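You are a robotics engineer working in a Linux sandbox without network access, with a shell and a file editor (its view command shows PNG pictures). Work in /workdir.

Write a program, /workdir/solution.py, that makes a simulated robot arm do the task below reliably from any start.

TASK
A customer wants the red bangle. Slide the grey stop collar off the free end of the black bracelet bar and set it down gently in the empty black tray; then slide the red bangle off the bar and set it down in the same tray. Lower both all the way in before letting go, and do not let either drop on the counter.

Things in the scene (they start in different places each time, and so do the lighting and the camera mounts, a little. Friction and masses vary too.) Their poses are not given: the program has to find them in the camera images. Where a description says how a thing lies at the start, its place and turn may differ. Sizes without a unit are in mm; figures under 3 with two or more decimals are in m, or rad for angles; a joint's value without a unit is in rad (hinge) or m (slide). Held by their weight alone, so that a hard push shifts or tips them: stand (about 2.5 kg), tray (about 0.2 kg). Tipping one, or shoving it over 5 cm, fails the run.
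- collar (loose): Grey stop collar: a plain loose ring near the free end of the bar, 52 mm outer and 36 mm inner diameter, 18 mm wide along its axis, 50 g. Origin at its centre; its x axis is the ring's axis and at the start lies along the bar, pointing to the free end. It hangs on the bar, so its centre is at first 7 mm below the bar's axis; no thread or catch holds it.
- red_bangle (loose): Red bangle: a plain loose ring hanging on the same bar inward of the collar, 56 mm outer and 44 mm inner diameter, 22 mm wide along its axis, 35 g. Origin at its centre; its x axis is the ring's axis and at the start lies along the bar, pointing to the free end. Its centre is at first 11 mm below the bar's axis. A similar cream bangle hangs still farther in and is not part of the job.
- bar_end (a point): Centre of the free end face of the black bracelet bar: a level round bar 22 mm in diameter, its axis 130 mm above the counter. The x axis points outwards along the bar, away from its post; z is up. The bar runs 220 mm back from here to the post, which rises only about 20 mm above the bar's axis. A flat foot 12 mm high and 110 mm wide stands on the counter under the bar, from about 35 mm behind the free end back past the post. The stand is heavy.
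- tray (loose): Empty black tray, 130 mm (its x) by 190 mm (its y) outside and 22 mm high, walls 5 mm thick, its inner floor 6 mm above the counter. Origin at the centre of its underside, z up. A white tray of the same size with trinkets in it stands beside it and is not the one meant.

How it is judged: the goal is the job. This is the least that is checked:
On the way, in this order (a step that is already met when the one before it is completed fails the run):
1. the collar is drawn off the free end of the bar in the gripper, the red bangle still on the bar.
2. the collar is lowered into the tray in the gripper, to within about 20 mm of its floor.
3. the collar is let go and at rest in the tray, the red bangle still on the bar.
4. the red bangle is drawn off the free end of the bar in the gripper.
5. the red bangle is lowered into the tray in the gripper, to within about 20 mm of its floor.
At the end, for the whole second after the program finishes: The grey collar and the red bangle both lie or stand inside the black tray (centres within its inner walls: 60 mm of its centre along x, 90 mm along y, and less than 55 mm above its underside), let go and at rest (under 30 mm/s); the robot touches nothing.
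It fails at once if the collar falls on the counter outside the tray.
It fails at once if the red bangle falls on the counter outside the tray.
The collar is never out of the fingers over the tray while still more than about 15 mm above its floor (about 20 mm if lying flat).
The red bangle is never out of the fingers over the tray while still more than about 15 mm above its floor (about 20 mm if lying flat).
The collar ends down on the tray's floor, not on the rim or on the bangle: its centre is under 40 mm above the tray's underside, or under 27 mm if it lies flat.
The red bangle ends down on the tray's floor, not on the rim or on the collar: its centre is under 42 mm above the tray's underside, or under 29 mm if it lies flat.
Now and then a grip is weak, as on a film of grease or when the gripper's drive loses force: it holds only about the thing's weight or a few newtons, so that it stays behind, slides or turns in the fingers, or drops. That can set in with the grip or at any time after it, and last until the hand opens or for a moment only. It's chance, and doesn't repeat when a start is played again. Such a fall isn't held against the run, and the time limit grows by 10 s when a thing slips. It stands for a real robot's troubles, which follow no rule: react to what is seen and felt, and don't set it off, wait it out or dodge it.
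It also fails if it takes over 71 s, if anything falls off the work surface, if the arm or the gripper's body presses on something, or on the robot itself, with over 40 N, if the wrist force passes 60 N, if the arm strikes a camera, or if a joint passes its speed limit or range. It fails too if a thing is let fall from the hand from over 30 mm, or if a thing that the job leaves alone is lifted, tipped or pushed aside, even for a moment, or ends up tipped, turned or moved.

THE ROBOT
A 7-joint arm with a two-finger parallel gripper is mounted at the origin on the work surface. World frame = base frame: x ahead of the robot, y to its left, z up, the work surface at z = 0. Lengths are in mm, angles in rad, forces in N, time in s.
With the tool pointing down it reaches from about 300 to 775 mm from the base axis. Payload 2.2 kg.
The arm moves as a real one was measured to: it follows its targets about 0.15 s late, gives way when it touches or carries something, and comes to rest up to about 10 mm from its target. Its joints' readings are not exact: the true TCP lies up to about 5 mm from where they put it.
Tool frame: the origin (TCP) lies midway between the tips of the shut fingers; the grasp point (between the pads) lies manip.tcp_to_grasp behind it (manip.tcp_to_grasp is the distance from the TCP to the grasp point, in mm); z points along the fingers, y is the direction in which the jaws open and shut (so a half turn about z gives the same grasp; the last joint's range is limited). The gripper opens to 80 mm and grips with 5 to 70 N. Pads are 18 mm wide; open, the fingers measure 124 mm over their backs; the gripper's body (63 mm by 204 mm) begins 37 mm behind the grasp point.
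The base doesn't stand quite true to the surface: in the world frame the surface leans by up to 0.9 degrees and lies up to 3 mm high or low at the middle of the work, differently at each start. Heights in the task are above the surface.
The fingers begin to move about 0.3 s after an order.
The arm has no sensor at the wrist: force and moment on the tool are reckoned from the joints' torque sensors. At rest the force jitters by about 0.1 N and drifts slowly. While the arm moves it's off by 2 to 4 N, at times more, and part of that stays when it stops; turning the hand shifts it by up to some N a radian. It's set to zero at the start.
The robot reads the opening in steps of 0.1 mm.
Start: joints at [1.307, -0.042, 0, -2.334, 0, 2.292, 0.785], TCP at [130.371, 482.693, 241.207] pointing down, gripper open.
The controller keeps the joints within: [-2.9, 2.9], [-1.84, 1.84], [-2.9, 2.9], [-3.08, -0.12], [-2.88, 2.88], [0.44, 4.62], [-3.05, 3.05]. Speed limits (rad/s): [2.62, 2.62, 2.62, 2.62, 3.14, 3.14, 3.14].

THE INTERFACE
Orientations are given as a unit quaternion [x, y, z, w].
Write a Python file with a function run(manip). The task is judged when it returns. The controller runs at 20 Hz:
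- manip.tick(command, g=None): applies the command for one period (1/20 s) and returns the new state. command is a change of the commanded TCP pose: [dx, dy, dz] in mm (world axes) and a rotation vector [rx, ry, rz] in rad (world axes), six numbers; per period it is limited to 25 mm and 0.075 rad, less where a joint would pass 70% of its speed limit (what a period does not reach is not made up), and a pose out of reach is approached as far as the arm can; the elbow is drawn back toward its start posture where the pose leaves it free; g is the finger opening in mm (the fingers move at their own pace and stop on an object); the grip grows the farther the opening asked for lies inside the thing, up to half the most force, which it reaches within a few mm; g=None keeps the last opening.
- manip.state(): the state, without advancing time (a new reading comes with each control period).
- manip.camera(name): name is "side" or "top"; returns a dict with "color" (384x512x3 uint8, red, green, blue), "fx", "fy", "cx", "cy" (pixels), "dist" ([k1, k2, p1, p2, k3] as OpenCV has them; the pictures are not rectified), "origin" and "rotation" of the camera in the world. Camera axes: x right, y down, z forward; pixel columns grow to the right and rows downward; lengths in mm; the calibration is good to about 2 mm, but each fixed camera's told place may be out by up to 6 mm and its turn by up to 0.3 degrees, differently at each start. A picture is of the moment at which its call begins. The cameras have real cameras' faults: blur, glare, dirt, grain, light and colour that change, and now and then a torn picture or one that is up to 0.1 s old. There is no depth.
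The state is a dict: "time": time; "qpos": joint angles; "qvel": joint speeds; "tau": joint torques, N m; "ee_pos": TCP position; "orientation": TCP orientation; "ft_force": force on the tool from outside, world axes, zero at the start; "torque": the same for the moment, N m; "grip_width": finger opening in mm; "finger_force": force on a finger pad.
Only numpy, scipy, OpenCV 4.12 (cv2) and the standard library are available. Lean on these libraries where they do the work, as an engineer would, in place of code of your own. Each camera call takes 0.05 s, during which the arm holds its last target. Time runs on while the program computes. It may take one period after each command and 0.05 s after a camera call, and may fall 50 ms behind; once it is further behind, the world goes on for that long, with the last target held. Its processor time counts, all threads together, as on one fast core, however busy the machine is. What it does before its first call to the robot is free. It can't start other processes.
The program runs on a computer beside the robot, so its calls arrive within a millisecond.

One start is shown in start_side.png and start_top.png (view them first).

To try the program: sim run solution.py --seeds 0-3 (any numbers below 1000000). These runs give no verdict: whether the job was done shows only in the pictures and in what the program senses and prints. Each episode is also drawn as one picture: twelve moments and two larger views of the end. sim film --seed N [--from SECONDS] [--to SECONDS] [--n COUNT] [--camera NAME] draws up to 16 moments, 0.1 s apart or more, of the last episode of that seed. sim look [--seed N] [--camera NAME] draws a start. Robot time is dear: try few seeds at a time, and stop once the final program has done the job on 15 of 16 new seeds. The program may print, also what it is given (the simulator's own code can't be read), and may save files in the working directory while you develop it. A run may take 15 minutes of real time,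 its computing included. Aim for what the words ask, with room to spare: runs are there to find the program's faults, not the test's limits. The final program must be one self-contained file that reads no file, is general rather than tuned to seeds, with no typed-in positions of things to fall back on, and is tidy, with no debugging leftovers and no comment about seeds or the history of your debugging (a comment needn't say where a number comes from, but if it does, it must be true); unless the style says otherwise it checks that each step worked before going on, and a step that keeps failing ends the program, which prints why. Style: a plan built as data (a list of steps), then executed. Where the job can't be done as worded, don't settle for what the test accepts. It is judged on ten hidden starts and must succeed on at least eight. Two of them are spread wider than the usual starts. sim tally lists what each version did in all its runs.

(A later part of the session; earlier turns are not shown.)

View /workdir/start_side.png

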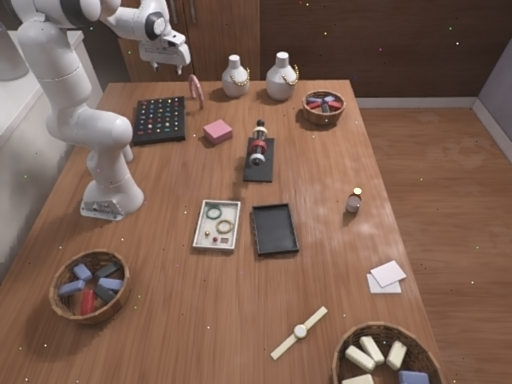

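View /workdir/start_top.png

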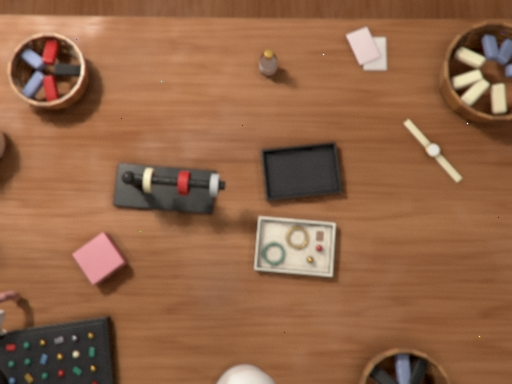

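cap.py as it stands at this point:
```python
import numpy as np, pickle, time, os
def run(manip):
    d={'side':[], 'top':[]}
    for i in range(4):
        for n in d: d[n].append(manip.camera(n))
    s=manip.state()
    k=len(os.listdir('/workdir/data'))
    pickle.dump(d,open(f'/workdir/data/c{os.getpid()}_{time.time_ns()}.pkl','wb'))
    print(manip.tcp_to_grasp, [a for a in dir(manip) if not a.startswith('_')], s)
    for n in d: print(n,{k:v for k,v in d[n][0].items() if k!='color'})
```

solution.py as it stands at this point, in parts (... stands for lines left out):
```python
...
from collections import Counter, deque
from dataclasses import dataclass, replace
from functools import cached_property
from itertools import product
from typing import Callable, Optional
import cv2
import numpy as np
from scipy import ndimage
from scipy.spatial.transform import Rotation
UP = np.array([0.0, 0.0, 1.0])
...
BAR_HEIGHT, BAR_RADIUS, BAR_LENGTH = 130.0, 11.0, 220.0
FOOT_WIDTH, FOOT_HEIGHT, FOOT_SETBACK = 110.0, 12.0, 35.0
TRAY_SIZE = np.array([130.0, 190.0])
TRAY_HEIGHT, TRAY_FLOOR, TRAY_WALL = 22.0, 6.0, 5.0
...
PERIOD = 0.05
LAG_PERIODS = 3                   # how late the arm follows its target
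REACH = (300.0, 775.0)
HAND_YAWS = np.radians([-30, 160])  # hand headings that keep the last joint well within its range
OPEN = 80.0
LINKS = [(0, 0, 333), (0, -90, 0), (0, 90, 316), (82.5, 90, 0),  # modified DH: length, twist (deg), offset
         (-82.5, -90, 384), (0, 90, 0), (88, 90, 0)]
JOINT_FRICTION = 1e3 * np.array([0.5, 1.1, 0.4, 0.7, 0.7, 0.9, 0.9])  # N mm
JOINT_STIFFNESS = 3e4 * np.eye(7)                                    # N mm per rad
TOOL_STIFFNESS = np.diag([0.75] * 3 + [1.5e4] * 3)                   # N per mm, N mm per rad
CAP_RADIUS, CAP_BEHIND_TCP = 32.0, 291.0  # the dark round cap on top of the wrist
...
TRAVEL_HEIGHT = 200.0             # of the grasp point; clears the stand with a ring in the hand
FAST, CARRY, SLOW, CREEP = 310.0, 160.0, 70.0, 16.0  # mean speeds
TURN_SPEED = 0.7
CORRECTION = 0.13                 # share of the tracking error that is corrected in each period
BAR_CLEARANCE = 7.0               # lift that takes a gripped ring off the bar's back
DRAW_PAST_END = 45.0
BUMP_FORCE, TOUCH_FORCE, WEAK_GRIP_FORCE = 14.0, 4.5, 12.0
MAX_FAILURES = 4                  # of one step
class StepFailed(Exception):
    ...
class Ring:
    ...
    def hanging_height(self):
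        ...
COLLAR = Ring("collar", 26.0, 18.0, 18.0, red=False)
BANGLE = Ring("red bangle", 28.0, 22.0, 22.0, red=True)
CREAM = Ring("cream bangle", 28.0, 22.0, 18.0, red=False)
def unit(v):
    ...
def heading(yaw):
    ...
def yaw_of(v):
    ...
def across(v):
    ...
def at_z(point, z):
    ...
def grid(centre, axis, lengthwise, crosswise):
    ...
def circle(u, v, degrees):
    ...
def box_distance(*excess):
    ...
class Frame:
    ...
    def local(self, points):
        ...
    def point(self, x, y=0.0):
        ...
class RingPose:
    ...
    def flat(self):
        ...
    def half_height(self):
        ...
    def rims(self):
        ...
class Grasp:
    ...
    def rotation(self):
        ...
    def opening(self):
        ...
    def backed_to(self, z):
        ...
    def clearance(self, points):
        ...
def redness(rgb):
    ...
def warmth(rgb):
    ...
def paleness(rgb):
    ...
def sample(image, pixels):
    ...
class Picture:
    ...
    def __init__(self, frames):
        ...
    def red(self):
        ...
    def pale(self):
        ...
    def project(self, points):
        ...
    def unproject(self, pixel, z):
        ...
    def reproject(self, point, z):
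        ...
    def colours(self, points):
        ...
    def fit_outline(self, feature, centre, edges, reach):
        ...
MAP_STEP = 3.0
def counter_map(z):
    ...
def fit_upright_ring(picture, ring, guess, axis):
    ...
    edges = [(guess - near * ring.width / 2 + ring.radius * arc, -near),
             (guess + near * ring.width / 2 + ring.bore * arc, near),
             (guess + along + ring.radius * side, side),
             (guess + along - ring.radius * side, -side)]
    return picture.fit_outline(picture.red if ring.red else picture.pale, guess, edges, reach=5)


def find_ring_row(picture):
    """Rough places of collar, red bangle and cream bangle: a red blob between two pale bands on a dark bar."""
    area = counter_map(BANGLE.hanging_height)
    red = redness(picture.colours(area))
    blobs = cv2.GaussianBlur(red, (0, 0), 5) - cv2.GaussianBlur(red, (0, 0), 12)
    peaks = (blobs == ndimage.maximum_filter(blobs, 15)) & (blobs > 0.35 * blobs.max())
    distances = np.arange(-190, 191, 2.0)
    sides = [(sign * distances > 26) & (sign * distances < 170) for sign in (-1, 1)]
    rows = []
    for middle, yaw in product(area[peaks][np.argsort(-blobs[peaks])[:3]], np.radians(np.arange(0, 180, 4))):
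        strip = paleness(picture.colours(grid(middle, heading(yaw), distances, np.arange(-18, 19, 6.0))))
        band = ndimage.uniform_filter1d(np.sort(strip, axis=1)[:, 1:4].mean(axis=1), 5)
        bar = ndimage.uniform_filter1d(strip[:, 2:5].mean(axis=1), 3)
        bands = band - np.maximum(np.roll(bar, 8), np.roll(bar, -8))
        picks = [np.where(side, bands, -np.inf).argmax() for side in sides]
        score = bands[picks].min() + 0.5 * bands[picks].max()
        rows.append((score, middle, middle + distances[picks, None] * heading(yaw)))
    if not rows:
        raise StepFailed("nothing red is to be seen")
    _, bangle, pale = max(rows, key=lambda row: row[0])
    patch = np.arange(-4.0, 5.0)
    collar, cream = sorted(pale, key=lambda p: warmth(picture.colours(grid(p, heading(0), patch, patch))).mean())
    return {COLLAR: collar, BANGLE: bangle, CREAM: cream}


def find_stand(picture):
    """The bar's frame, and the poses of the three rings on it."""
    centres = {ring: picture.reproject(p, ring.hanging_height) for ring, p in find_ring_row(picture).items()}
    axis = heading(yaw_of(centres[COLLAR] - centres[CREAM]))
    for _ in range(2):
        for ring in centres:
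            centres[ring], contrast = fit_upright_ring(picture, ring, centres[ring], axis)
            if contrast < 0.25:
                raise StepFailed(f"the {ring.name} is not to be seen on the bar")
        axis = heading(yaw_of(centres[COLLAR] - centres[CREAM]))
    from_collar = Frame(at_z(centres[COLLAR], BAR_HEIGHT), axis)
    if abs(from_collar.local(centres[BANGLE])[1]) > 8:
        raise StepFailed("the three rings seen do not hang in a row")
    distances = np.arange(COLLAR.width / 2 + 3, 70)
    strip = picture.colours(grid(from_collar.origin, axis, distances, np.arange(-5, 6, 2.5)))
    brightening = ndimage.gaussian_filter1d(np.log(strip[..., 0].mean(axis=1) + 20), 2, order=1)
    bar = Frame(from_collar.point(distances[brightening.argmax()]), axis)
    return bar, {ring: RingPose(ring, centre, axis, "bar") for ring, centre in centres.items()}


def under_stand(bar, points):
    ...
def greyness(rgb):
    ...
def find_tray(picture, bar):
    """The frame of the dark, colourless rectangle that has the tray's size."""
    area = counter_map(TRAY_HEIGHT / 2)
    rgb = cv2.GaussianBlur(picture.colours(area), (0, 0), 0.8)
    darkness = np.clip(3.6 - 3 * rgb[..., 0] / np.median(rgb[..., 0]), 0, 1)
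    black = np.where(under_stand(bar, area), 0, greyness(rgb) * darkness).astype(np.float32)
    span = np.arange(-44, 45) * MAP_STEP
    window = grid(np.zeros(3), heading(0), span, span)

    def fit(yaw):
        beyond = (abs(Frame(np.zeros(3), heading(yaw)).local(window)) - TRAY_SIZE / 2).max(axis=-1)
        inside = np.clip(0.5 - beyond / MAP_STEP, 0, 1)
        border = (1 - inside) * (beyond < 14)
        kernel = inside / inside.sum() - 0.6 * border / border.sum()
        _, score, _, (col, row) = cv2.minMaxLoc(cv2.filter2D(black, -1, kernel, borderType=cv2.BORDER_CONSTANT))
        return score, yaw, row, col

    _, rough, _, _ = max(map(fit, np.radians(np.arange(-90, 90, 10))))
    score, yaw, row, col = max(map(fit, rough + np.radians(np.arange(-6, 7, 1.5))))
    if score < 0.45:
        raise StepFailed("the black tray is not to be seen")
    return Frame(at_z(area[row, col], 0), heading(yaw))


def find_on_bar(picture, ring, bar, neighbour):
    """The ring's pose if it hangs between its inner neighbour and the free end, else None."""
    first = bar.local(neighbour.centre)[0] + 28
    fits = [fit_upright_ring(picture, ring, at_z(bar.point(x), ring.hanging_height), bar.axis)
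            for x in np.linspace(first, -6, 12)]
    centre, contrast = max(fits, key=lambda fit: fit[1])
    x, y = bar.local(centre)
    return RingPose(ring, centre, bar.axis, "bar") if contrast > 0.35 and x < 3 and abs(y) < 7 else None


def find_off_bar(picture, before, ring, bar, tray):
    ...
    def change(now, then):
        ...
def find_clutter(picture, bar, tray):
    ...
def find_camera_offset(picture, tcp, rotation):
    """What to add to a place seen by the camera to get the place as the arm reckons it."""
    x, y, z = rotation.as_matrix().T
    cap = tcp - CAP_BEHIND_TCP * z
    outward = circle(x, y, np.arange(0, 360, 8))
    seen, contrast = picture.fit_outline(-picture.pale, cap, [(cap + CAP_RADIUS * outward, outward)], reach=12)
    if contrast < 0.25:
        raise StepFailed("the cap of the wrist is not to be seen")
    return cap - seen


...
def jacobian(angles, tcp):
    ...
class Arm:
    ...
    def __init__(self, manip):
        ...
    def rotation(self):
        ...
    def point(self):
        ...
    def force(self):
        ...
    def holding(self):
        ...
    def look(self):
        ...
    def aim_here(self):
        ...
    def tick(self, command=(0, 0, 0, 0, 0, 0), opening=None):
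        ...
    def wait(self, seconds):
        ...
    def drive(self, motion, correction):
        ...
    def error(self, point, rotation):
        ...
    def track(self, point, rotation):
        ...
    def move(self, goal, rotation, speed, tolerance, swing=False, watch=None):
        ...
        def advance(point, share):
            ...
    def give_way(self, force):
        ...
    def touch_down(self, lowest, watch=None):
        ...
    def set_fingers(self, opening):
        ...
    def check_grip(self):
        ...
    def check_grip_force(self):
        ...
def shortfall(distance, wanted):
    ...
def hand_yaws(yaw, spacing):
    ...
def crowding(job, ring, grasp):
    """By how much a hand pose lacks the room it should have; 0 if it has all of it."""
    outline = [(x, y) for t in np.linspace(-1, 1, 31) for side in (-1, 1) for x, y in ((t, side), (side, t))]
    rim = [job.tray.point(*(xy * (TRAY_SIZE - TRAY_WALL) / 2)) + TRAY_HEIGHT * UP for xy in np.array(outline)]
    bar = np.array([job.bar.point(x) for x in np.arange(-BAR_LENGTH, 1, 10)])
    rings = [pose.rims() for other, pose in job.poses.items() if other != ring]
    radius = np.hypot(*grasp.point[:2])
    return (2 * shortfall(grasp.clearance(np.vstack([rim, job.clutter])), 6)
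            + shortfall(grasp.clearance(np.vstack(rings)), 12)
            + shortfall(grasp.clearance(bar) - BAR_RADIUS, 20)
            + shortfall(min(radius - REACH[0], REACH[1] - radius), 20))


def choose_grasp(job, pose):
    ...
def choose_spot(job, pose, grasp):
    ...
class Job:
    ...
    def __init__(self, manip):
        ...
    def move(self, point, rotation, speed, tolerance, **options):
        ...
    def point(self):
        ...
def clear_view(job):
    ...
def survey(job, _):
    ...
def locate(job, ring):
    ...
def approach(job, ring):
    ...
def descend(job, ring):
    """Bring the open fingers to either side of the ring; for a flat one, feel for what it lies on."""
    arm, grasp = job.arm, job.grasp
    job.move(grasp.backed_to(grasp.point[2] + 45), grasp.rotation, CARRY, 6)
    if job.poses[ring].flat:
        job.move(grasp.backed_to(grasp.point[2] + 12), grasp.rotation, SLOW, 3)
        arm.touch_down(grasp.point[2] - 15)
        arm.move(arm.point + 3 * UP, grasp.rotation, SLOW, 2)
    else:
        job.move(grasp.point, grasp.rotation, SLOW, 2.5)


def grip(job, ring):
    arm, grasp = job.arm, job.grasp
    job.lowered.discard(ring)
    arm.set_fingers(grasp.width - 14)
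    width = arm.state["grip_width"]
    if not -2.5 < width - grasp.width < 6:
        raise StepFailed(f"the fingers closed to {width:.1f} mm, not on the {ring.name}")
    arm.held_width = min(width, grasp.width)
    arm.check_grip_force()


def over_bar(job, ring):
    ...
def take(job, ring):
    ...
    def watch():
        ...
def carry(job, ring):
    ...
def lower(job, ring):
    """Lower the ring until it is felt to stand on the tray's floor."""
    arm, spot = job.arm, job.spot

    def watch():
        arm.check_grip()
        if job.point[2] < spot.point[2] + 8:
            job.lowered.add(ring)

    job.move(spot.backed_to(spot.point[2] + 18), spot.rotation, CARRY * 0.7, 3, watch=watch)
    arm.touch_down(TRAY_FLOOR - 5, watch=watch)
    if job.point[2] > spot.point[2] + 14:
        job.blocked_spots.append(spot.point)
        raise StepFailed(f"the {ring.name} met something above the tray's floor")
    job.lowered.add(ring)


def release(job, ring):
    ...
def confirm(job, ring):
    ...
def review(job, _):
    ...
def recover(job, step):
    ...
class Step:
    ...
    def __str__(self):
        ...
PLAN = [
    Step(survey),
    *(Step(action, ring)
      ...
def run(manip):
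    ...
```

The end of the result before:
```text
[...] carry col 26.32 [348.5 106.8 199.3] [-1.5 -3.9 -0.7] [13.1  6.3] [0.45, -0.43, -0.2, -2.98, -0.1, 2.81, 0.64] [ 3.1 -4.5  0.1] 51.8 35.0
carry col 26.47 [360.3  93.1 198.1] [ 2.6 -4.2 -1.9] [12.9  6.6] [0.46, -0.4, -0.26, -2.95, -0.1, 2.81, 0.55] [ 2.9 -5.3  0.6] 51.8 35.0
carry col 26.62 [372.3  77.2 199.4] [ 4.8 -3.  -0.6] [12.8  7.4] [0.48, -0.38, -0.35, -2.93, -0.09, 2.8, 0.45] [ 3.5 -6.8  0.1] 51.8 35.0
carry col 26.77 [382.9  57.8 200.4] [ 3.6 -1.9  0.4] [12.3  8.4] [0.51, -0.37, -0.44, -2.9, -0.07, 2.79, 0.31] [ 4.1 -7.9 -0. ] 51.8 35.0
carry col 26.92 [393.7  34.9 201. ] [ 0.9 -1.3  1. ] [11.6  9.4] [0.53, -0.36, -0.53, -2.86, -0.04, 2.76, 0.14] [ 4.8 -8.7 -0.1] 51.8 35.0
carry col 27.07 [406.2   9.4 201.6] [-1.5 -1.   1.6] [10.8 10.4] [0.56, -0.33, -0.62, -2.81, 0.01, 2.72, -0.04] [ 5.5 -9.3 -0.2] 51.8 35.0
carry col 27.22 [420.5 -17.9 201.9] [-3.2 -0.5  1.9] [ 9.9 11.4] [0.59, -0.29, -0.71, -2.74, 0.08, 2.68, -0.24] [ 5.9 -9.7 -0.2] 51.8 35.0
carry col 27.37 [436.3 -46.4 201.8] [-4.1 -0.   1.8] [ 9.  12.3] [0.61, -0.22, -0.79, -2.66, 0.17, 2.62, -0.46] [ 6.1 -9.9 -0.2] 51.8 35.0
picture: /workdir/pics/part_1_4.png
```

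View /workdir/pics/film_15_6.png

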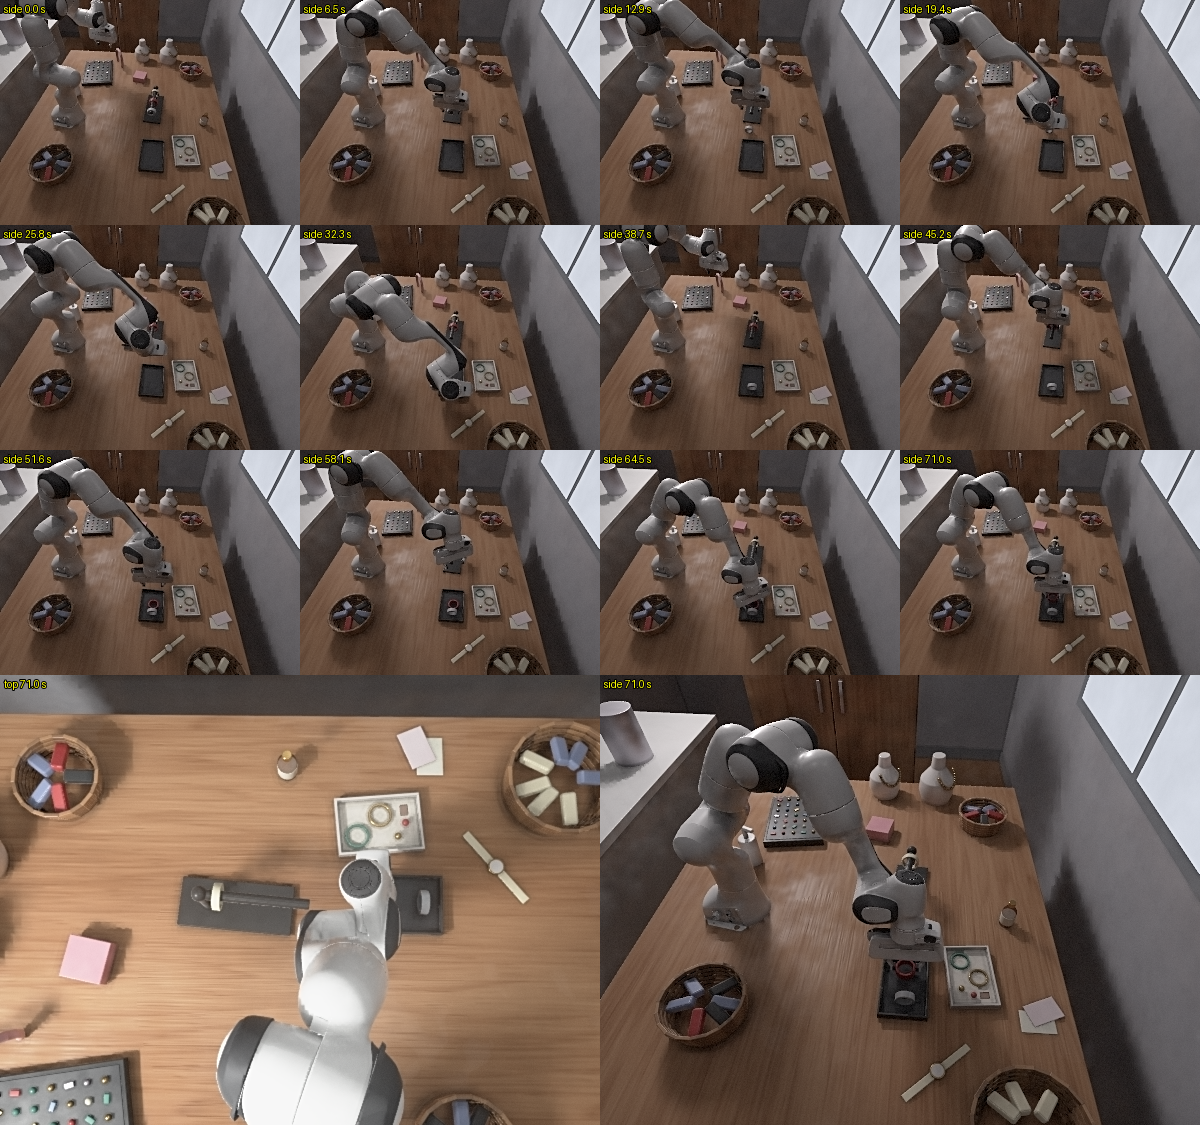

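```bash
cd /workdir; python3 - <<'E'
s=open('solution.py').read()
def rep(a,b):
    global s
    assert a in s,a
    s=s.replace(a,b,1)
rep('''    radius = np.hypot(*grasp.point[:2])
    return (''','''    radius = np.hypot(*grasp.point[:2])
    pointing_out = grasp.rotation.apply(UP) @ heading(yaw_of(grasp.point))  # straightens the wrist to a singularity
    return (''')
rep('''REACH[1] - radius), 20))''','''REACH[1] - radius), 20)
            + 80 * max(pointing_out, 0.0))''')
rep("job.move(grasp.backed_to(grasp.point[2] + 12), grasp","job.move(grasp.point + 12 * UP, grasp")
rep("job.move(spot.backed_to(spot.point[2] + 18), spot","job.move(spot.point + 18 * UP, spot")
rep("if not -2.5 < width","if not -3.5 < width")
open('solution.py','w').write(s)
E
cat > cap.py <<'E'
import pickle
def run(manip):
    d={'top':[manip.camera('top') for _ in range(3)]}
    pickle.dump(d,open('/workdir/data/p%.2f.pkl'%d['top'][0]['origin'][0],'wb'));print('%.2f'%d['top'][0]['origin'][0])
E
sim run cap.py --seeds 100-123 | grep -E '^seed|^    [0-9]' | paste - - | cut -c1-60 | column -c 200
cat > t4.py <<'E'
import pickle,glob,sys
from solution import *
np.set_printoptions(precision=0,suppress=True,linewidth=200)
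ims=[]
for f in sorted(glob.glob(sys.argv[1])):
    p=Picture(pickle.load(open(f,'rb'))['top'][:3]);im=cv2.resize(p.rgb[:,:,::-1].astype(np.uint8),None,fx=1.5,fy=1.5,interpolation=cv2.INTER_CUBIC)
    try:
        bar,poses=find_stand(p);tray=find_tray(p,bar)
        pts=[bar.origin]+[tray.point(x*65,y*95)+11*UP for x in(-1,1) for y in(-1,0,1)]+[q.centre for q in poses.values()]
        for i,u in enumerate(p.project(np.array(pts))): cv2.circle(im,tuple(((u+.5)*1.5).astype(int).tolist()),2,(255,0,0) if i==7 else (0,255,0),-1)
        print(f,bar.origin,round(np.degrees(yaw_of(bar.axis))),[(round(bar.local(q.centre)[0]),round(float(fit_upright_ring(p,r,q.centre,q.axis)[1]),2)) for r,q in poses.items()],round(bar.local(poses[BANGLE].centre)[1],1),tray.origin,round(np.degrees(yaw_of(tray.axis))),bar.local(tray.origin))
    except StepFailed as e: print(f,e)
    im=im[90:430,130:630].copy();cv2.putText(im,f[5:-4],(0,15),0,.5,(255,255,255));ims.append(im)
while len(ims)%4: ims.append(0*ims[0])
cv2.imwrite('o.png',np.vstack([np.hstack(ims[i:i+4]) for i in range(0,len(ims),4)]))
E
python3 t4.py 'data/p*'
```

View /workdir/o.png

```text
data/p278.78.pkl [524. 170. 130.] -109 [(-43, 0.7), (-113, 0.56), (-174, 0.66)] -0.9 [ 519. -246.    0.] 4 [394. 133.]
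data/p281.77.pkl [602.   4. 130.] -91 [(-18, 0.64), (-110, 0.68), (-170, 0.65)] -0.8 [ 510. -153.    0.] 3 [159. -89.]
data/p283.19.pkl [668. -45. 130.] -90 [(-36, 0.7), (-120, 0.63), (-185, 0.71)] -0.2 [ 555. -189.    0.] -2 [ 143. -114.]
data/p283.48.pkl [657. -29. 130.] -86 [(-35, 0.68), (-88, 0.62), (-177, 0.72)] -1.5 [ 546. -228.    0.] -2 [ 190. -126.]
data/p287.68.pkl [ 499. -133.  130.] -101 [(-22, 0.67), (-91, 0.62), (-175, 0.65)] -1.5 [ 624. -297.    0.] -4 [137. 154.]
data/p293.76.pkl [470. -84. 130.] -97 [(-28, 0.71), (-104, 0.6), (-176, 0.75)] -1.3 [ 396. -324.    0.] 3 [247. -46.]
data/p294.17.pkl [588.  68. 130.] -77 [(-41, 0.64), (-114, 0.6), (-177, 0.57)] -2.4 [ 648. -312.    0.] 3 [383. -27.]
data/p295.20.pkl [572. -17. 130.] -98 [(-25, 0.71), (-88, 0.61), (-174, 0.66)] -0.6 [ 627. -168.    0.] 3 [142.  75.]
data/p295.40.pkl [518. -85. 130.] -80 [(-30, 0.77), (-116, 0.6), (-183, 0.81)] 1.1 [ 561. -246.    0.] 7 [166.  16.]
data/p297.20.pkl [611.  75. 130.] -101 [(-29, 0.7), (-107, 0.53), (-176, 0.62)] -1.0 [549. -96.   0.] 2 [180. -27.]
data/p297.97.pkl [525. -78. 130.] -96 [(-36, 0.7), (-108, 0.62), (-179, 0.67)] -0.7 [ 480. -342.    0.] 4 [267. -16.]
data/p298.18.pkl [519.  82. 130.] -75 [(-20, 0.7), (-95, 0.62), (-176, 0.69)] -1.0 [ 552. -123.    0.] 2 [207. -19.]
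data/p299.87.pkl [506. -10. 130.] -87 [(-27, 0.75), (-113, 0.63), (-170, 0.73)] 0.5 [ 636. -156.    0.] -7 [154. 121.]
data/p300.44.pkl [499.   1. 130.] -90 [(-32, 0.72), (-102, 0.62), (-182, 0.68)] 0.6 [ 381. -186.    0.] 3 [ 187. -118.]
data/p301.25.pkl [625. -62. 130.] -86 [(-31, 0.7), (-120, 0.63), (-180, 0.74)] -1.9 [ 423. -282.    0.] 6 [ 204. -218.]
data/p311.45.pkl [472. -18. 130.] -102 [(-37, 0.72), (-93, 0.68), (-173, 0.77)] 0.2 [ 558. -279.    0.] 0 [237. 138.]
data/p312.71.pkl [513.  48. 130.] -96 [(-19, 0.79), (-104, 0.65), (-175, 0.75)] -0.4 [ 606. -198.    0.] -6 [236. 117.]
data/p313.47.pkl [ 673. -141.  130.] -81 [(-28, 0.61), (-93, 0.63), (-177, 0.68)] -0.8 [ 435. -348.    0.] 0 [ 165. -269.]
data/p318.47.pkl [ 547. -114.  130.] -84 [(-29, 0.71), (-90, 0.61), (-179, 0.77)] -4.0 [ 495. -234.    0.] 6 [114. -65.]
data/p319.33.pkl [511.  -5. 130.] -72 [(-30, 0.49), (-113, 0.53), (-171, 0.57)] -0.5 [ 462. -276.    0.] -3 [ 242. -131.]
data/p319.46.pkl [561.   1. 130.] -104 [(-24, 0.75), (-103, 0.57), (-183, 0.75)] -0.7 [ 570. -285.    0.] 7 [275.  80.]
data/p323.29.pkl [520. -47. 130.] -109 [(-18, 0.73), (-96, 0.62), (-175, 0.77)] -0.8 [ 612. -189.    0.] 0 [105. 132.]
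data/p326.62.pkl [518.  42. 130.] -84 [(-22, 0.75), (-111, 0.65), (-182, 0.73)] -0.4 [ 552. -210.    0.] -6 [254.   7.]
data/p328.19.pkl [426. -76. 130.] -105 [(-32, 0.74), (-99, 0.63), (-172, 0.7)] -0.8 [ 423. -276.    0.] 0 [194.  48.]
bash: column: command not found
```

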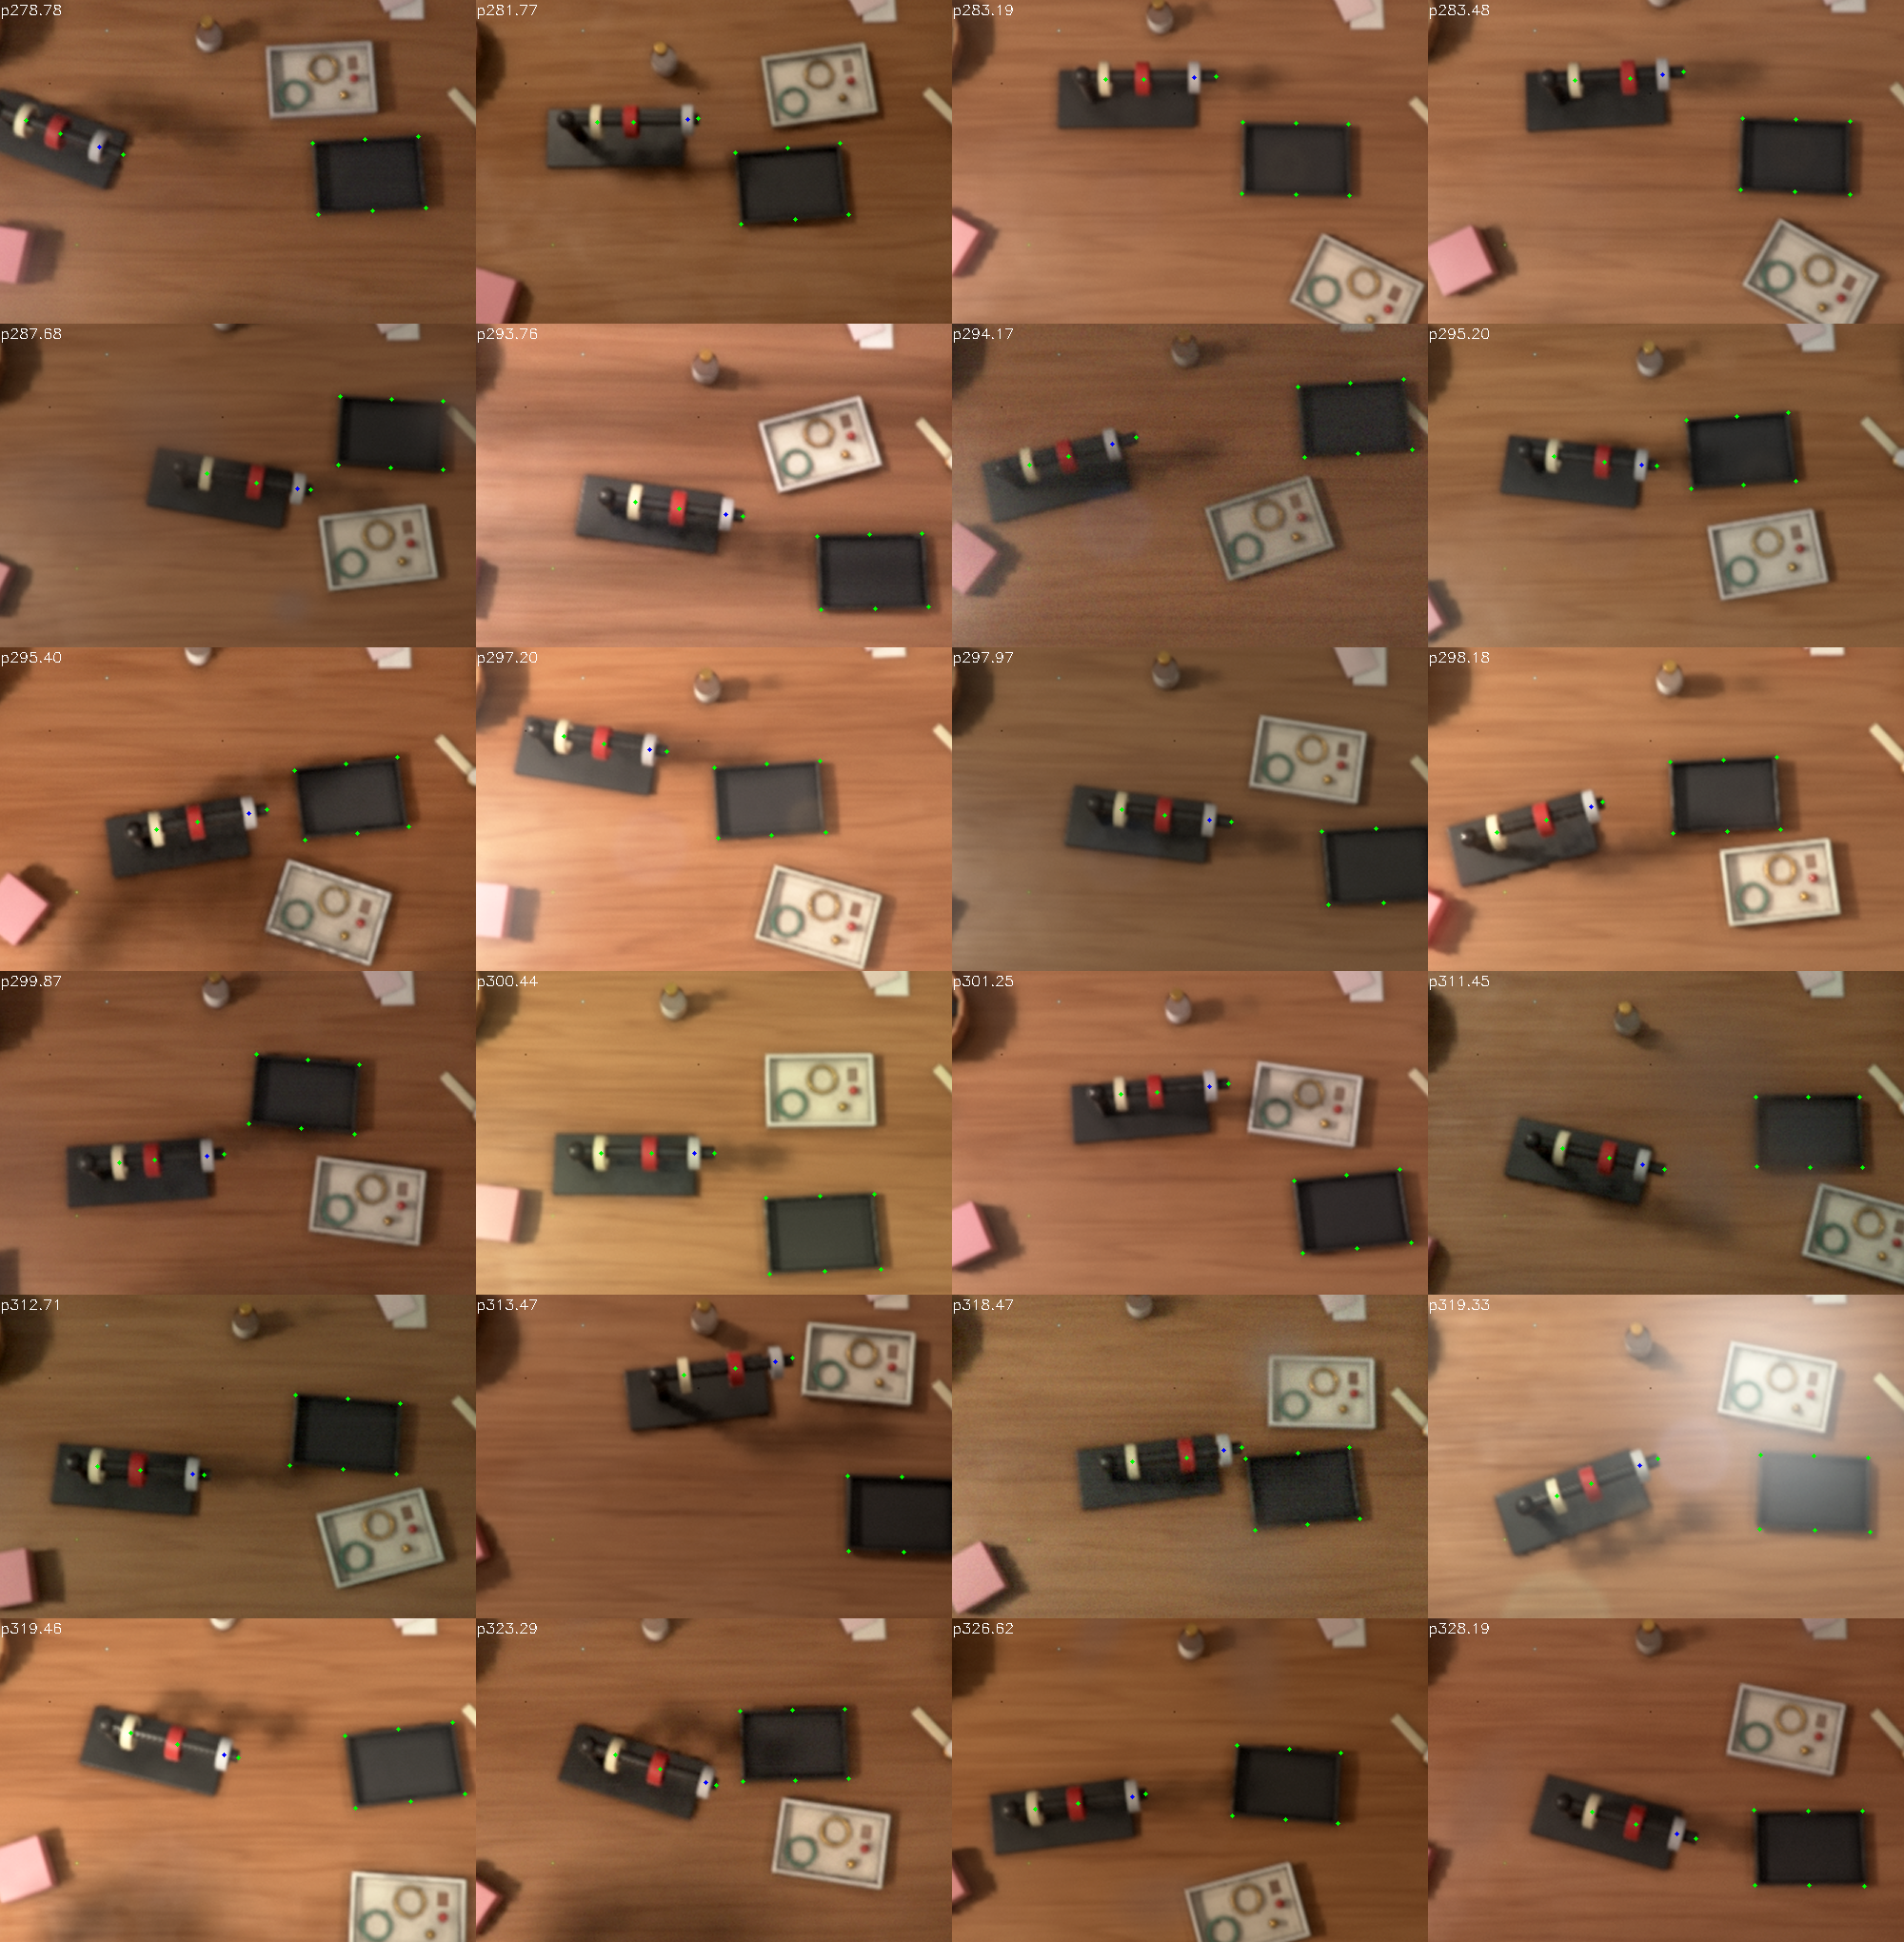

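```bash
cd /workdir; cat > t5.py <<'E'
import pickle,glob,sys,re
src=open('solution.py').read().replace("    if score < 0.45:","    SC.append(score)\n    if score < 0.45:");SC=[];exec(src)
rng=np.random.default_rng(0);bad=0;n=0
Y,X=np.mgrid[:384,:512]
for f in sorted(glob.glob('data/p*'))[::2]+['data/p319.33.pkl']:
    fr=pickle.load(open(f,'rb'))['top'][:3];p=Picture(fr);bar,poses=find_stand(p);tray=find_tray(p,bar);out=[round(SC[-1],2)]
    for tgt,amp in((tray.origin,.3),(tray.origin,.5),(bar.point(-60),.3),(bar.point(-60),.5)):
        q=Picture(fr);c=p.project(tgt)+rng.normal(0,25,2);w=amp*np.exp(-((X-c[0])**2+(Y-c[1])**2)/2/90**2)[...,None];q.rgb=(q.rgb+(255-q.rgb)*w).astype(np.float32)
        try:
            b,ps=find_stand(q);t=find_tray(q,b);out.append((round(SC[-1],2),round(np.linalg.norm(t.origin-tray.origin)),round(np.linalg.norm(b.origin-bar.origin)),round(max(np.linalg.norm(ps[r].centre-poses[r].centre) for r in ps)),int(find_on_bar(q,COLLAR,b,ps[BANGLE]) is not None and find_on_bar(q,BANGLE,b,ps[CREAM]) is not None)))
        except StepFailed as e: out.append(str(e)[:22])
    print(f[5:],out)
E
python3 t5.py; sim look --seed 100 --camera top
```

```text
p278.78.pkl [0.92, (0.74, 3, 0, 1, 1), (0.57, 3, 0, 1, 1), (0.9, 0, 0, 2, 1), 'the red bangle is not ']
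p283.19.pkl [0.92, (0.78, 0, 0, 1, 1), (0.7, 3, 0, 2, 1), (0.91, 0, 0, 1, 1), (0.89, 0, 0, 2, 1)]
p287.68.pkl [0.87, (0.71, 6, 1, 1, 1), (0.51, 6, 1, 2, 1), (0.84, 3, 1, 2, 1), 'the cream bangle is no']
p294.17.pkl [0.89, (0.73, 3, 0, 0, 1), (0.47, 4, 0, 1, 1), (0.88, 0, 1, 1, 1), 'the red bangle is not ']
p295.40.pkl [0.92, (0.67, 3, 1, 2, 1), (0.59, 7, 1, 3, 1), (0.88, 3, 1, 2, 1), (0.75, 0, 672, 613, 1)]
p297.97.pkl [0.91, (0.77, 0, 1, 1, 1), 'the black tray is not ', (0.89, 3, 0, 1, 1), 'the red bangle is not ']
p299.87.pkl [0.92, (0.69, 3, 0, 1, 1), (0.5, 0, 0, 2, 1), (0.87, 0, 0, 2, 1), 'the red bangle is not ']
p301.25.pkl [0.92, (0.7, 3, 0, 1, 1), (0.7, 0, 0, 2, 1), (0.91, 0, 1, 2, 1), 'the red bangle is not ']
p312.71.pkl [0.9, (0.71, 3, 10, 2, 1), (0.62, 3, 10, 2, 1), (0.88, 3, 10, 3, 1), 'the cream bangle is no']
p318.47.pkl [0.9, (0.69, 0, 0, 4, 1), (0.68, 3, 0, 4, 1), (0.83, 3, 1, 4, 1), 'the cream bangle is no']
p319.46.pkl [0.93, (0.72, 0, 0, 1, 1), (0.66, 3, 0, 1, 1), (0.92, 0, 1, 1, 1), (0.9, 0, 595, 535, 1)]
p326.62.pkl [0.88, (0.73, 3, 1, 2, 1), (0.66, 4, 1, 2, 1), (0.88, 3, 1, 2, 1), (0.88, 3, 564, 512, 1)]
p319.33.pkl [0.73, (0.64, 11, 0, 0, 1), 'the cream bangle is no', 'the cream bangle is no', 'the cream bangle is no']
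picture: /workdir/pics/look_1.png
```

```bash
cd /workdir; python3 - <<'E'
s=open('solution.py').read()
a=s.index("def find_ring_row");b=s.index("def find_stand")
s=s[:a]+'''def find_ring_row(picture):
    """Rough places of collar, red bangle and cream bangle: a red blob between two pale bands on a black bar."""
    area = counter_map(BANGLE.hanging_height)
    red = redness(picture.colours(area))
    blobs = cv2.GaussianBlur(red, (0, 0), 5) - cv2.GaussianBlur(red, (0, 0), 12)
    radius = np.hypot(area[..., 0], area[..., 1])
    peaks = (blobs == ndimage.maximum_filter(blobs, 15)) & (blobs > 0.02) & (radius > REACH[0]) & (radius < REACH[1])
    distances = np.arange(-190, 191, 2.0)
    sides = [(sign * distances > 26) & (sign * distances < 170) for sign in (-1, 1)]
    rows = []
    for middle, yaw in product(area[peaks][np.argsort(-blobs[peaks])[:4]], np.radians(np.arange(0, 180, 4))):
        rgb = picture.colours(grid(middle, heading(yaw), distances, np.arange(-18, 19, 6.0)))
        strip = paleness(rgb)
        band = ndimage.uniform_filter1d(np.sort(strip, axis=1)[:, 1:4].mean(axis=1), 5)
        bar = ndimage.uniform_filter1d(strip[:, 2:5].mean(axis=1), 3)
        bands = band - np.maximum(np.roll(bar, 8), np.roll(bar, -8))
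        first, last = (np.where(side, bands, -np.inf).argmax() for side in sides)
        tint = np.median(abs(warmth(rgb[first:last])))
        score = min(bands[first], bands[last]) * (1 - 2 * min(tint, 0.5))
        rows.append((score, middle, middle + distances[[first, last], None] * heading(yaw)))
    if not rows:
        raise StepFailed("nothing red is to be seen")
    _, bangle, pale = max(rows, key=lambda row: row[0])
    patch = np.arange(-4.0, 5.0)
    collar, cream = sorted(pale, key=lambda p: warmth(picture.colours(grid(p, heading(0), patch, patch))).mean())
    return {COLLAR: collar, BANGLE: bangle, CREAM: cream}


'''+s[b:]
s=s.replace("if score < 0.45:","if score < 0.4:").replace("if contrast < 0.25:\n                raise","if contrast < 0.2:\n                raise").replace("if contrast > 0.35 and","if contrast > 0.3 and")
open('solution.py','w').write(s)
E
sed -i 's/score < 0.45/score < 0.4/g' t5.py; python3 t5.py; python3 t4.py 'data/[ps]*' | cut -c1-130
cat > t6.py <<'E'
import pickle,glob
from solution import *
for f in sorted(glob.glob('runs/*')):
    log,frames=pickle.load(open(f,'rb'));F=[x[2] for x in frames if 'side' not in x[0]]
    b=Picture(F[:3]);p=Picture(F[-3:]);bar,poses=find_stand(b);o=[]
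    for ring,nb in((COLLAR,BANGLE),(BANGLE,CREAM)):
        c,v=max([fit_upright_ring(p,ring,at_z(bar.point(x),ring.hanging_height),bar.axis) for x in np.linspace(bar.local(poses[nb].centre)[0]+28,-6,12)],key=lambda t:t[1]);o.append((round(float(v),2),bar.local(c).round()))
    print(f,o)
E
python3 t6.py
```

```bash
cd /workdir; cat > m.py <<'E'
import subprocess,cv2,glob,pickle,numpy as np
D={f:pickle.load(open(f,'rb'))['top'][0]['color'][:,:,::-1] for f in glob.glob('data/p*')}
def n(a):
    a=cv2.resize(a,(128,96),interpolation=cv2.INTER_AREA).astype(np.float32).mean(2);a=a-cv2.GaussianBlur(a,(0,0),3);return a/np.linalg.norm(a)
for s in range(100,124):
    p=subprocess.run(f'sim look --seed {s} --camera top',shell=True,capture_output=True,text=True).stdout.split()[-1]
    a=n(cv2.imread(p));f=max(D,key=lambda f:(n(D[f])*a).sum());print(s,f[5:-4],round(float((n(D[f])*a).sum()),2),end=' | ')
E
python3 m.py
```

```text
p278.78.pkl [0.92, (0.74, 3, 0, 1, 1), (0.57, 3, 0, 1, 1), (0.9, 0, 0, 2, 1), (0.9, 0, 1, 3, 1)]
p283.19.pkl [0.92, (0.78, 0, 0, 1, 1), (0.7, 3, 0, 2, 1), (0.91, 0, 0, 1, 1), (0.89, 0, 0, 2, 1)]
p287.68.pkl [0.87, (0.71, 6, 1, 1, 1), (0.51, 6, 1, 2, 1), (0.84, 3, 1, 2, 1), (0.82, 3, 1, 2, 1)]
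p294.17.pkl [0.89, (0.73, 3, 0, 0, 1), (0.47, 4, 0, 1, 1), (0.88, 0, 1, 1, 1), (0.83, 3, 1, 1, 1)]
p295.40.pkl [0.92, (0.67, 3, 1, 2, 1), (0.59, 7, 1, 3, 1), (0.88, 3, 1, 2, 1), (0.75, 0, 1, 3, 1)]
p297.97.pkl [0.91, (0.77, 0, 1, 1, 1), (0.45, 4, 1, 1, 1), (0.89, 3, 0, 1, 1), (0.84, 3, 1, 1, 1)]
p299.87.pkl [0.92, (0.69, 3, 0, 1, 1), (0.5, 0, 0, 2, 1), (0.87, 0, 0, 2, 1), (0.87, 0, 0, 2, 1)]
p301.25.pkl [0.92, (0.7, 3, 0, 1, 1), (0.7, 0, 0, 2, 1), (0.91, 0, 1, 2, 1), (0.84, 0, 1, 2, 1)]
p312.71.pkl [0.9, (0.71, 3, 10, 2, 1), (0.62, 3, 10, 2, 1), (0.88, 3, 10, 3, 1), (0.88, 0, 10, 4, 1)]
p318.47.pkl [0.9, (0.69, 0, 0, 4, 1), (0.68, 3, 0, 4, 1), (0.83, 3, 1, 4, 1), (0.79, 4, 1, 4, 1)]
p319.46.pkl [0.93, (0.72, 0, 0, 1, 1), (0.66, 3, 0, 1, 1), (0.92, 0, 1, 1, 1), (0.9, 0, 0, 2, 1)]
p326.62.pkl [0.88, (0.73, 3, 0, 2, 1), (0.66, 4, 0, 2, 1), (0.88, 3, 1, 2, 1), (0.87, 3, 1, 2, 1)]
p319.33.pkl [0.73, (0.64, 11, 0, 0, 1), (0.59, 15, 0, 1, 1), (0.74, 0, 0, 1, 1), (0.79, 3, 0, 1, 1)]
data/p278.78.pkl [524. 170. 130.] -109 [(-43, 0.7), (-113, 0.56), (-174, 0.65)] -0.8 [ 519. -246.    0.] 4 [395. 133.]
data/p281.77.pkl [602.   4. 130.] -91 [(-18, 0.64), (-110, 0.68), (-170, 0.65)] -0.8 [ 510. -153.    0.] 3 [159. -89.]
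data/p283.19.pkl [668. -45. 130.] -90 [(-36, 0.7), (-120, 0.63), (-185, 0.71)] -0.1 [ 555. -189.    0.] -2 [ 143. -114.]
data/p283.48.pkl [657. -29. 130.] -86 [(-35, 0.68), (-88, 0.62), (-177, 0.72)] -1.5 [ 546. -228.    0.] -2 [ 190. -126.]
data/p287.68.pkl [ 499. -133.  130.] -101 [(-22, 0.67), (-91, 0.62), (-175, 0.65)] -1.5 [ 624. -297.    0.] -4 [137. 154.]
data/p293.76.pkl [470. -84. 130.] -97 [(-28, 0.71), (-104, 0.6), (-176, 0.75)] -1.3 [ 396. -324.    0.] 3 [247. -46.]
data/p294.17.pkl [588.  68. 130.] -77 [(-41, 0.64), (-114, 0.6), (-177, 0.57)] -2.4 [ 648. -312.    0.] 3 [383. -27.]
data/p295.20.pkl [572. -17. 130.] -98 [(-25, 0.71), (-88, 0.61), (-174, 0.66)] -0.6 [ 627. -168.    0.] 3 [142.  75.]
data/p295.40.pkl [518. -85. 130.] -80 [(-30, 0.77), (-116, 0.6), (-183, 0.81)] 1.1 [ 561. -246.    0.] 7 [166.  16.]
data/p297.20.pkl [611.  75. 130.] -101 [(-29, 0.7), (-107, 0.53), (-176, 0.62)] -1.0 [549. -96.   0.] 2 [180. -27.]
data/p297.97.pkl [525. -78. 130.] -96 [(-36, 0.7), (-108, 0.62), (-179, 0.67)] -0.7 [ 480. -342.    0.] 4 [267. -16.]
data/p298.18.pkl [519.  82. 130.] -75 [(-20, 0.7), (-95, 0.62), (-176, 0.69)] -1.0 [ 552. -123.    0.] 2 [207. -19.]
data/p299.87.pkl [506. -10. 130.] -87 [(-27, 0.75), (-113, 0.63), (-170, 0.73)] 0.5 [ 636. -156.    0.] -7 [154. 121.]
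data/p300.44.pkl [499.   1. 130.] -90 [(-32, 0.72), (-102, 0.62), (-182, 0.68)] 0.6 [ 381. -186.    0.] 3 [ 187. -118.]
data/p301.25.pkl [625. -62. 130.] -86 [(-31, 0.7), (-120, 0.63), (-180, 0.74)] -1.9 [ 423. -282.    0.] 6 [ 204. -218.]
data/p311.45.pkl [472. -18. 130.] -102 [(-37, 0.72), (-93, 0.68), (-173, 0.77)] 0.2 [ 558. -279.    0.] 0 [237. 138.]
data/p312.71.pkl [513.  48. 130.] -96 [(-19, 0.79), (-104, 0.65), (-175, 0.75)] -0.4 [ 606. -198.    0.] -6 [236. 117.]
data/p313.47.pkl [ 673. -141.  130.] -81 [(-28, 0.61), (-93, 0.63), (-177, 0.68)] -0.8 [ 435. -348.    0.] 0 [ 165. -269.]
data/p318.47.pkl [ 547. -114.  130.] -84 [(-29, 0.71), (-90, 0.61), (-179, 0.77)] -4.0 [ 495. -234.    0.] 6 [114. -65.]
data/p319.33.pkl [511.  -5. 130.] -72 [(-30, 0.49), (-113, 0.53), (-171, 0.57)] -0.5 [ 462. -276.    0.] -3 [ 242. -131.]
data/p319.46.pkl [561.   1. 130.] -104 [(-24, 0.75), (-103, 0.57), (-183, 0.75)] -0.7 [ 570. -285.    0.] 7 [275.  80.]
data/p323.29.pkl [520. -47. 130.] -109 [(-18, 0.73), (-96, 0.62), (-175, 0.77)] -0.8 [ 612. -189.    0.] 0 [105. 132.]
data/p326.62.pkl [518.  41. 130.] -84 [(-22, 0.74), (-111, 0.65), (-182, 0.73)] -0.9 [ 552. -210.    0.] -6 [253.   7.]
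data/p328.19.pkl [426. -76. 130.] -105 [(-32, 0.74), (-99, 0.63), (-172, 0.7)] -0.8 [ 423. -276.    0.] 0 [194.  48.]
data/s0.pkl [594. -35. 130.] -109 [(-21, 0.72), (-102, 0.59), (-172, 0.72)] -0.2 [ 426. -189.    0.] -2 [ 200. -108.]
data/s1.pkl [600. -39. 130.] -71 [(-35, 0.56), (-106, 0.55), (-180, 0.65)] -2.6 [ 684. -153.    0.] -3 [135.  44.]
data/s2.pkl [543. -18. 130.] -106 [(-27, 0.76), (-111, 0.63), (-179, 0.74)] -1.8 [ 675. -135.    0.] -4 [ 76. 159.]
data/s3.pkl [434.  58. 130.] -87 [(-39, 0.78), (-95, 0.61), (-178, 0.71)] -0.3 [ 495. -132.    0.] -3 [193.  51.]
data/s4.pkl [460.  63. 130.] -107 [(-27, 0.77), (-90, 0.6), (-178, 0.68)] -0.0 [ 567. -195.    0.] 2 [216. 176.]
data/s5.pkl [461.  82. 130.] -99 [(-41, 0.68), (-121, 0.61), (-179, 0.67)] 0.1 [ 522. -279.    0.] -7 [347. 114.]
runs/294.17_7759.pkl [(0.18, array([-1., -6.])), (0.15, array([-27.,   0.]))]
runs/296.34_5515.pkl [(0.11, array([-0.,  5.])), (0.08, array([-10.,  -3.]))]
runs/298.14_8038.pkl [(0.13, array([-28., -14.])), (0.1, array([-129.,   15.]))]
runs/298.14_9417.pkl [(0.18, array([-28., -14.])), (0.6, array([-90.,  -0.]))]
runs/301.54_5206.pkl [(0.15, array([ -6., -10.])), (0.09, array([5., 2.]))]
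runs/301.54_9348.pkl [(0.15, array([-1., -3.])), (0.09, array([8., 8.]))]
runs/303.86_6969.pkl [(0.14, array([2., 6.])), (0.08, array([-152.,  -11.]))]
runs/336.44_2692.pkl [(0.18, array([-45.,   9.])), (0.18, array([-165.,  -12.]))]
```

```text
100 p323.29 1.0 | 101 p283.48 1.0 | 102 p295.20 1.0 | 103 p298.18 1.0 | 104 p328.19 1.0 | 105 p300.44 1.0 | 106 p281.77 1.0 | 107 p295.40 1.0 | 108 p297.97 1.0 | 109 p293.76 1.0 | 110 p283.19 1.0 | 111 p326.62 1.0 | 112 p278.78 1.0 | 113 p301.25 1.0 | 114 p313.47 1.0 | 115 p294.17 1.0 | 116 p319.33 1.0 | 117 p312.71 1.0 | 118 p297.20 1.0 | 119 p319.46 1.0 | 120 p318.47 1.0 | 121 p299.87 1.0 | 122 p287.68 1.0 | 123 p311.45 1.0 |
```

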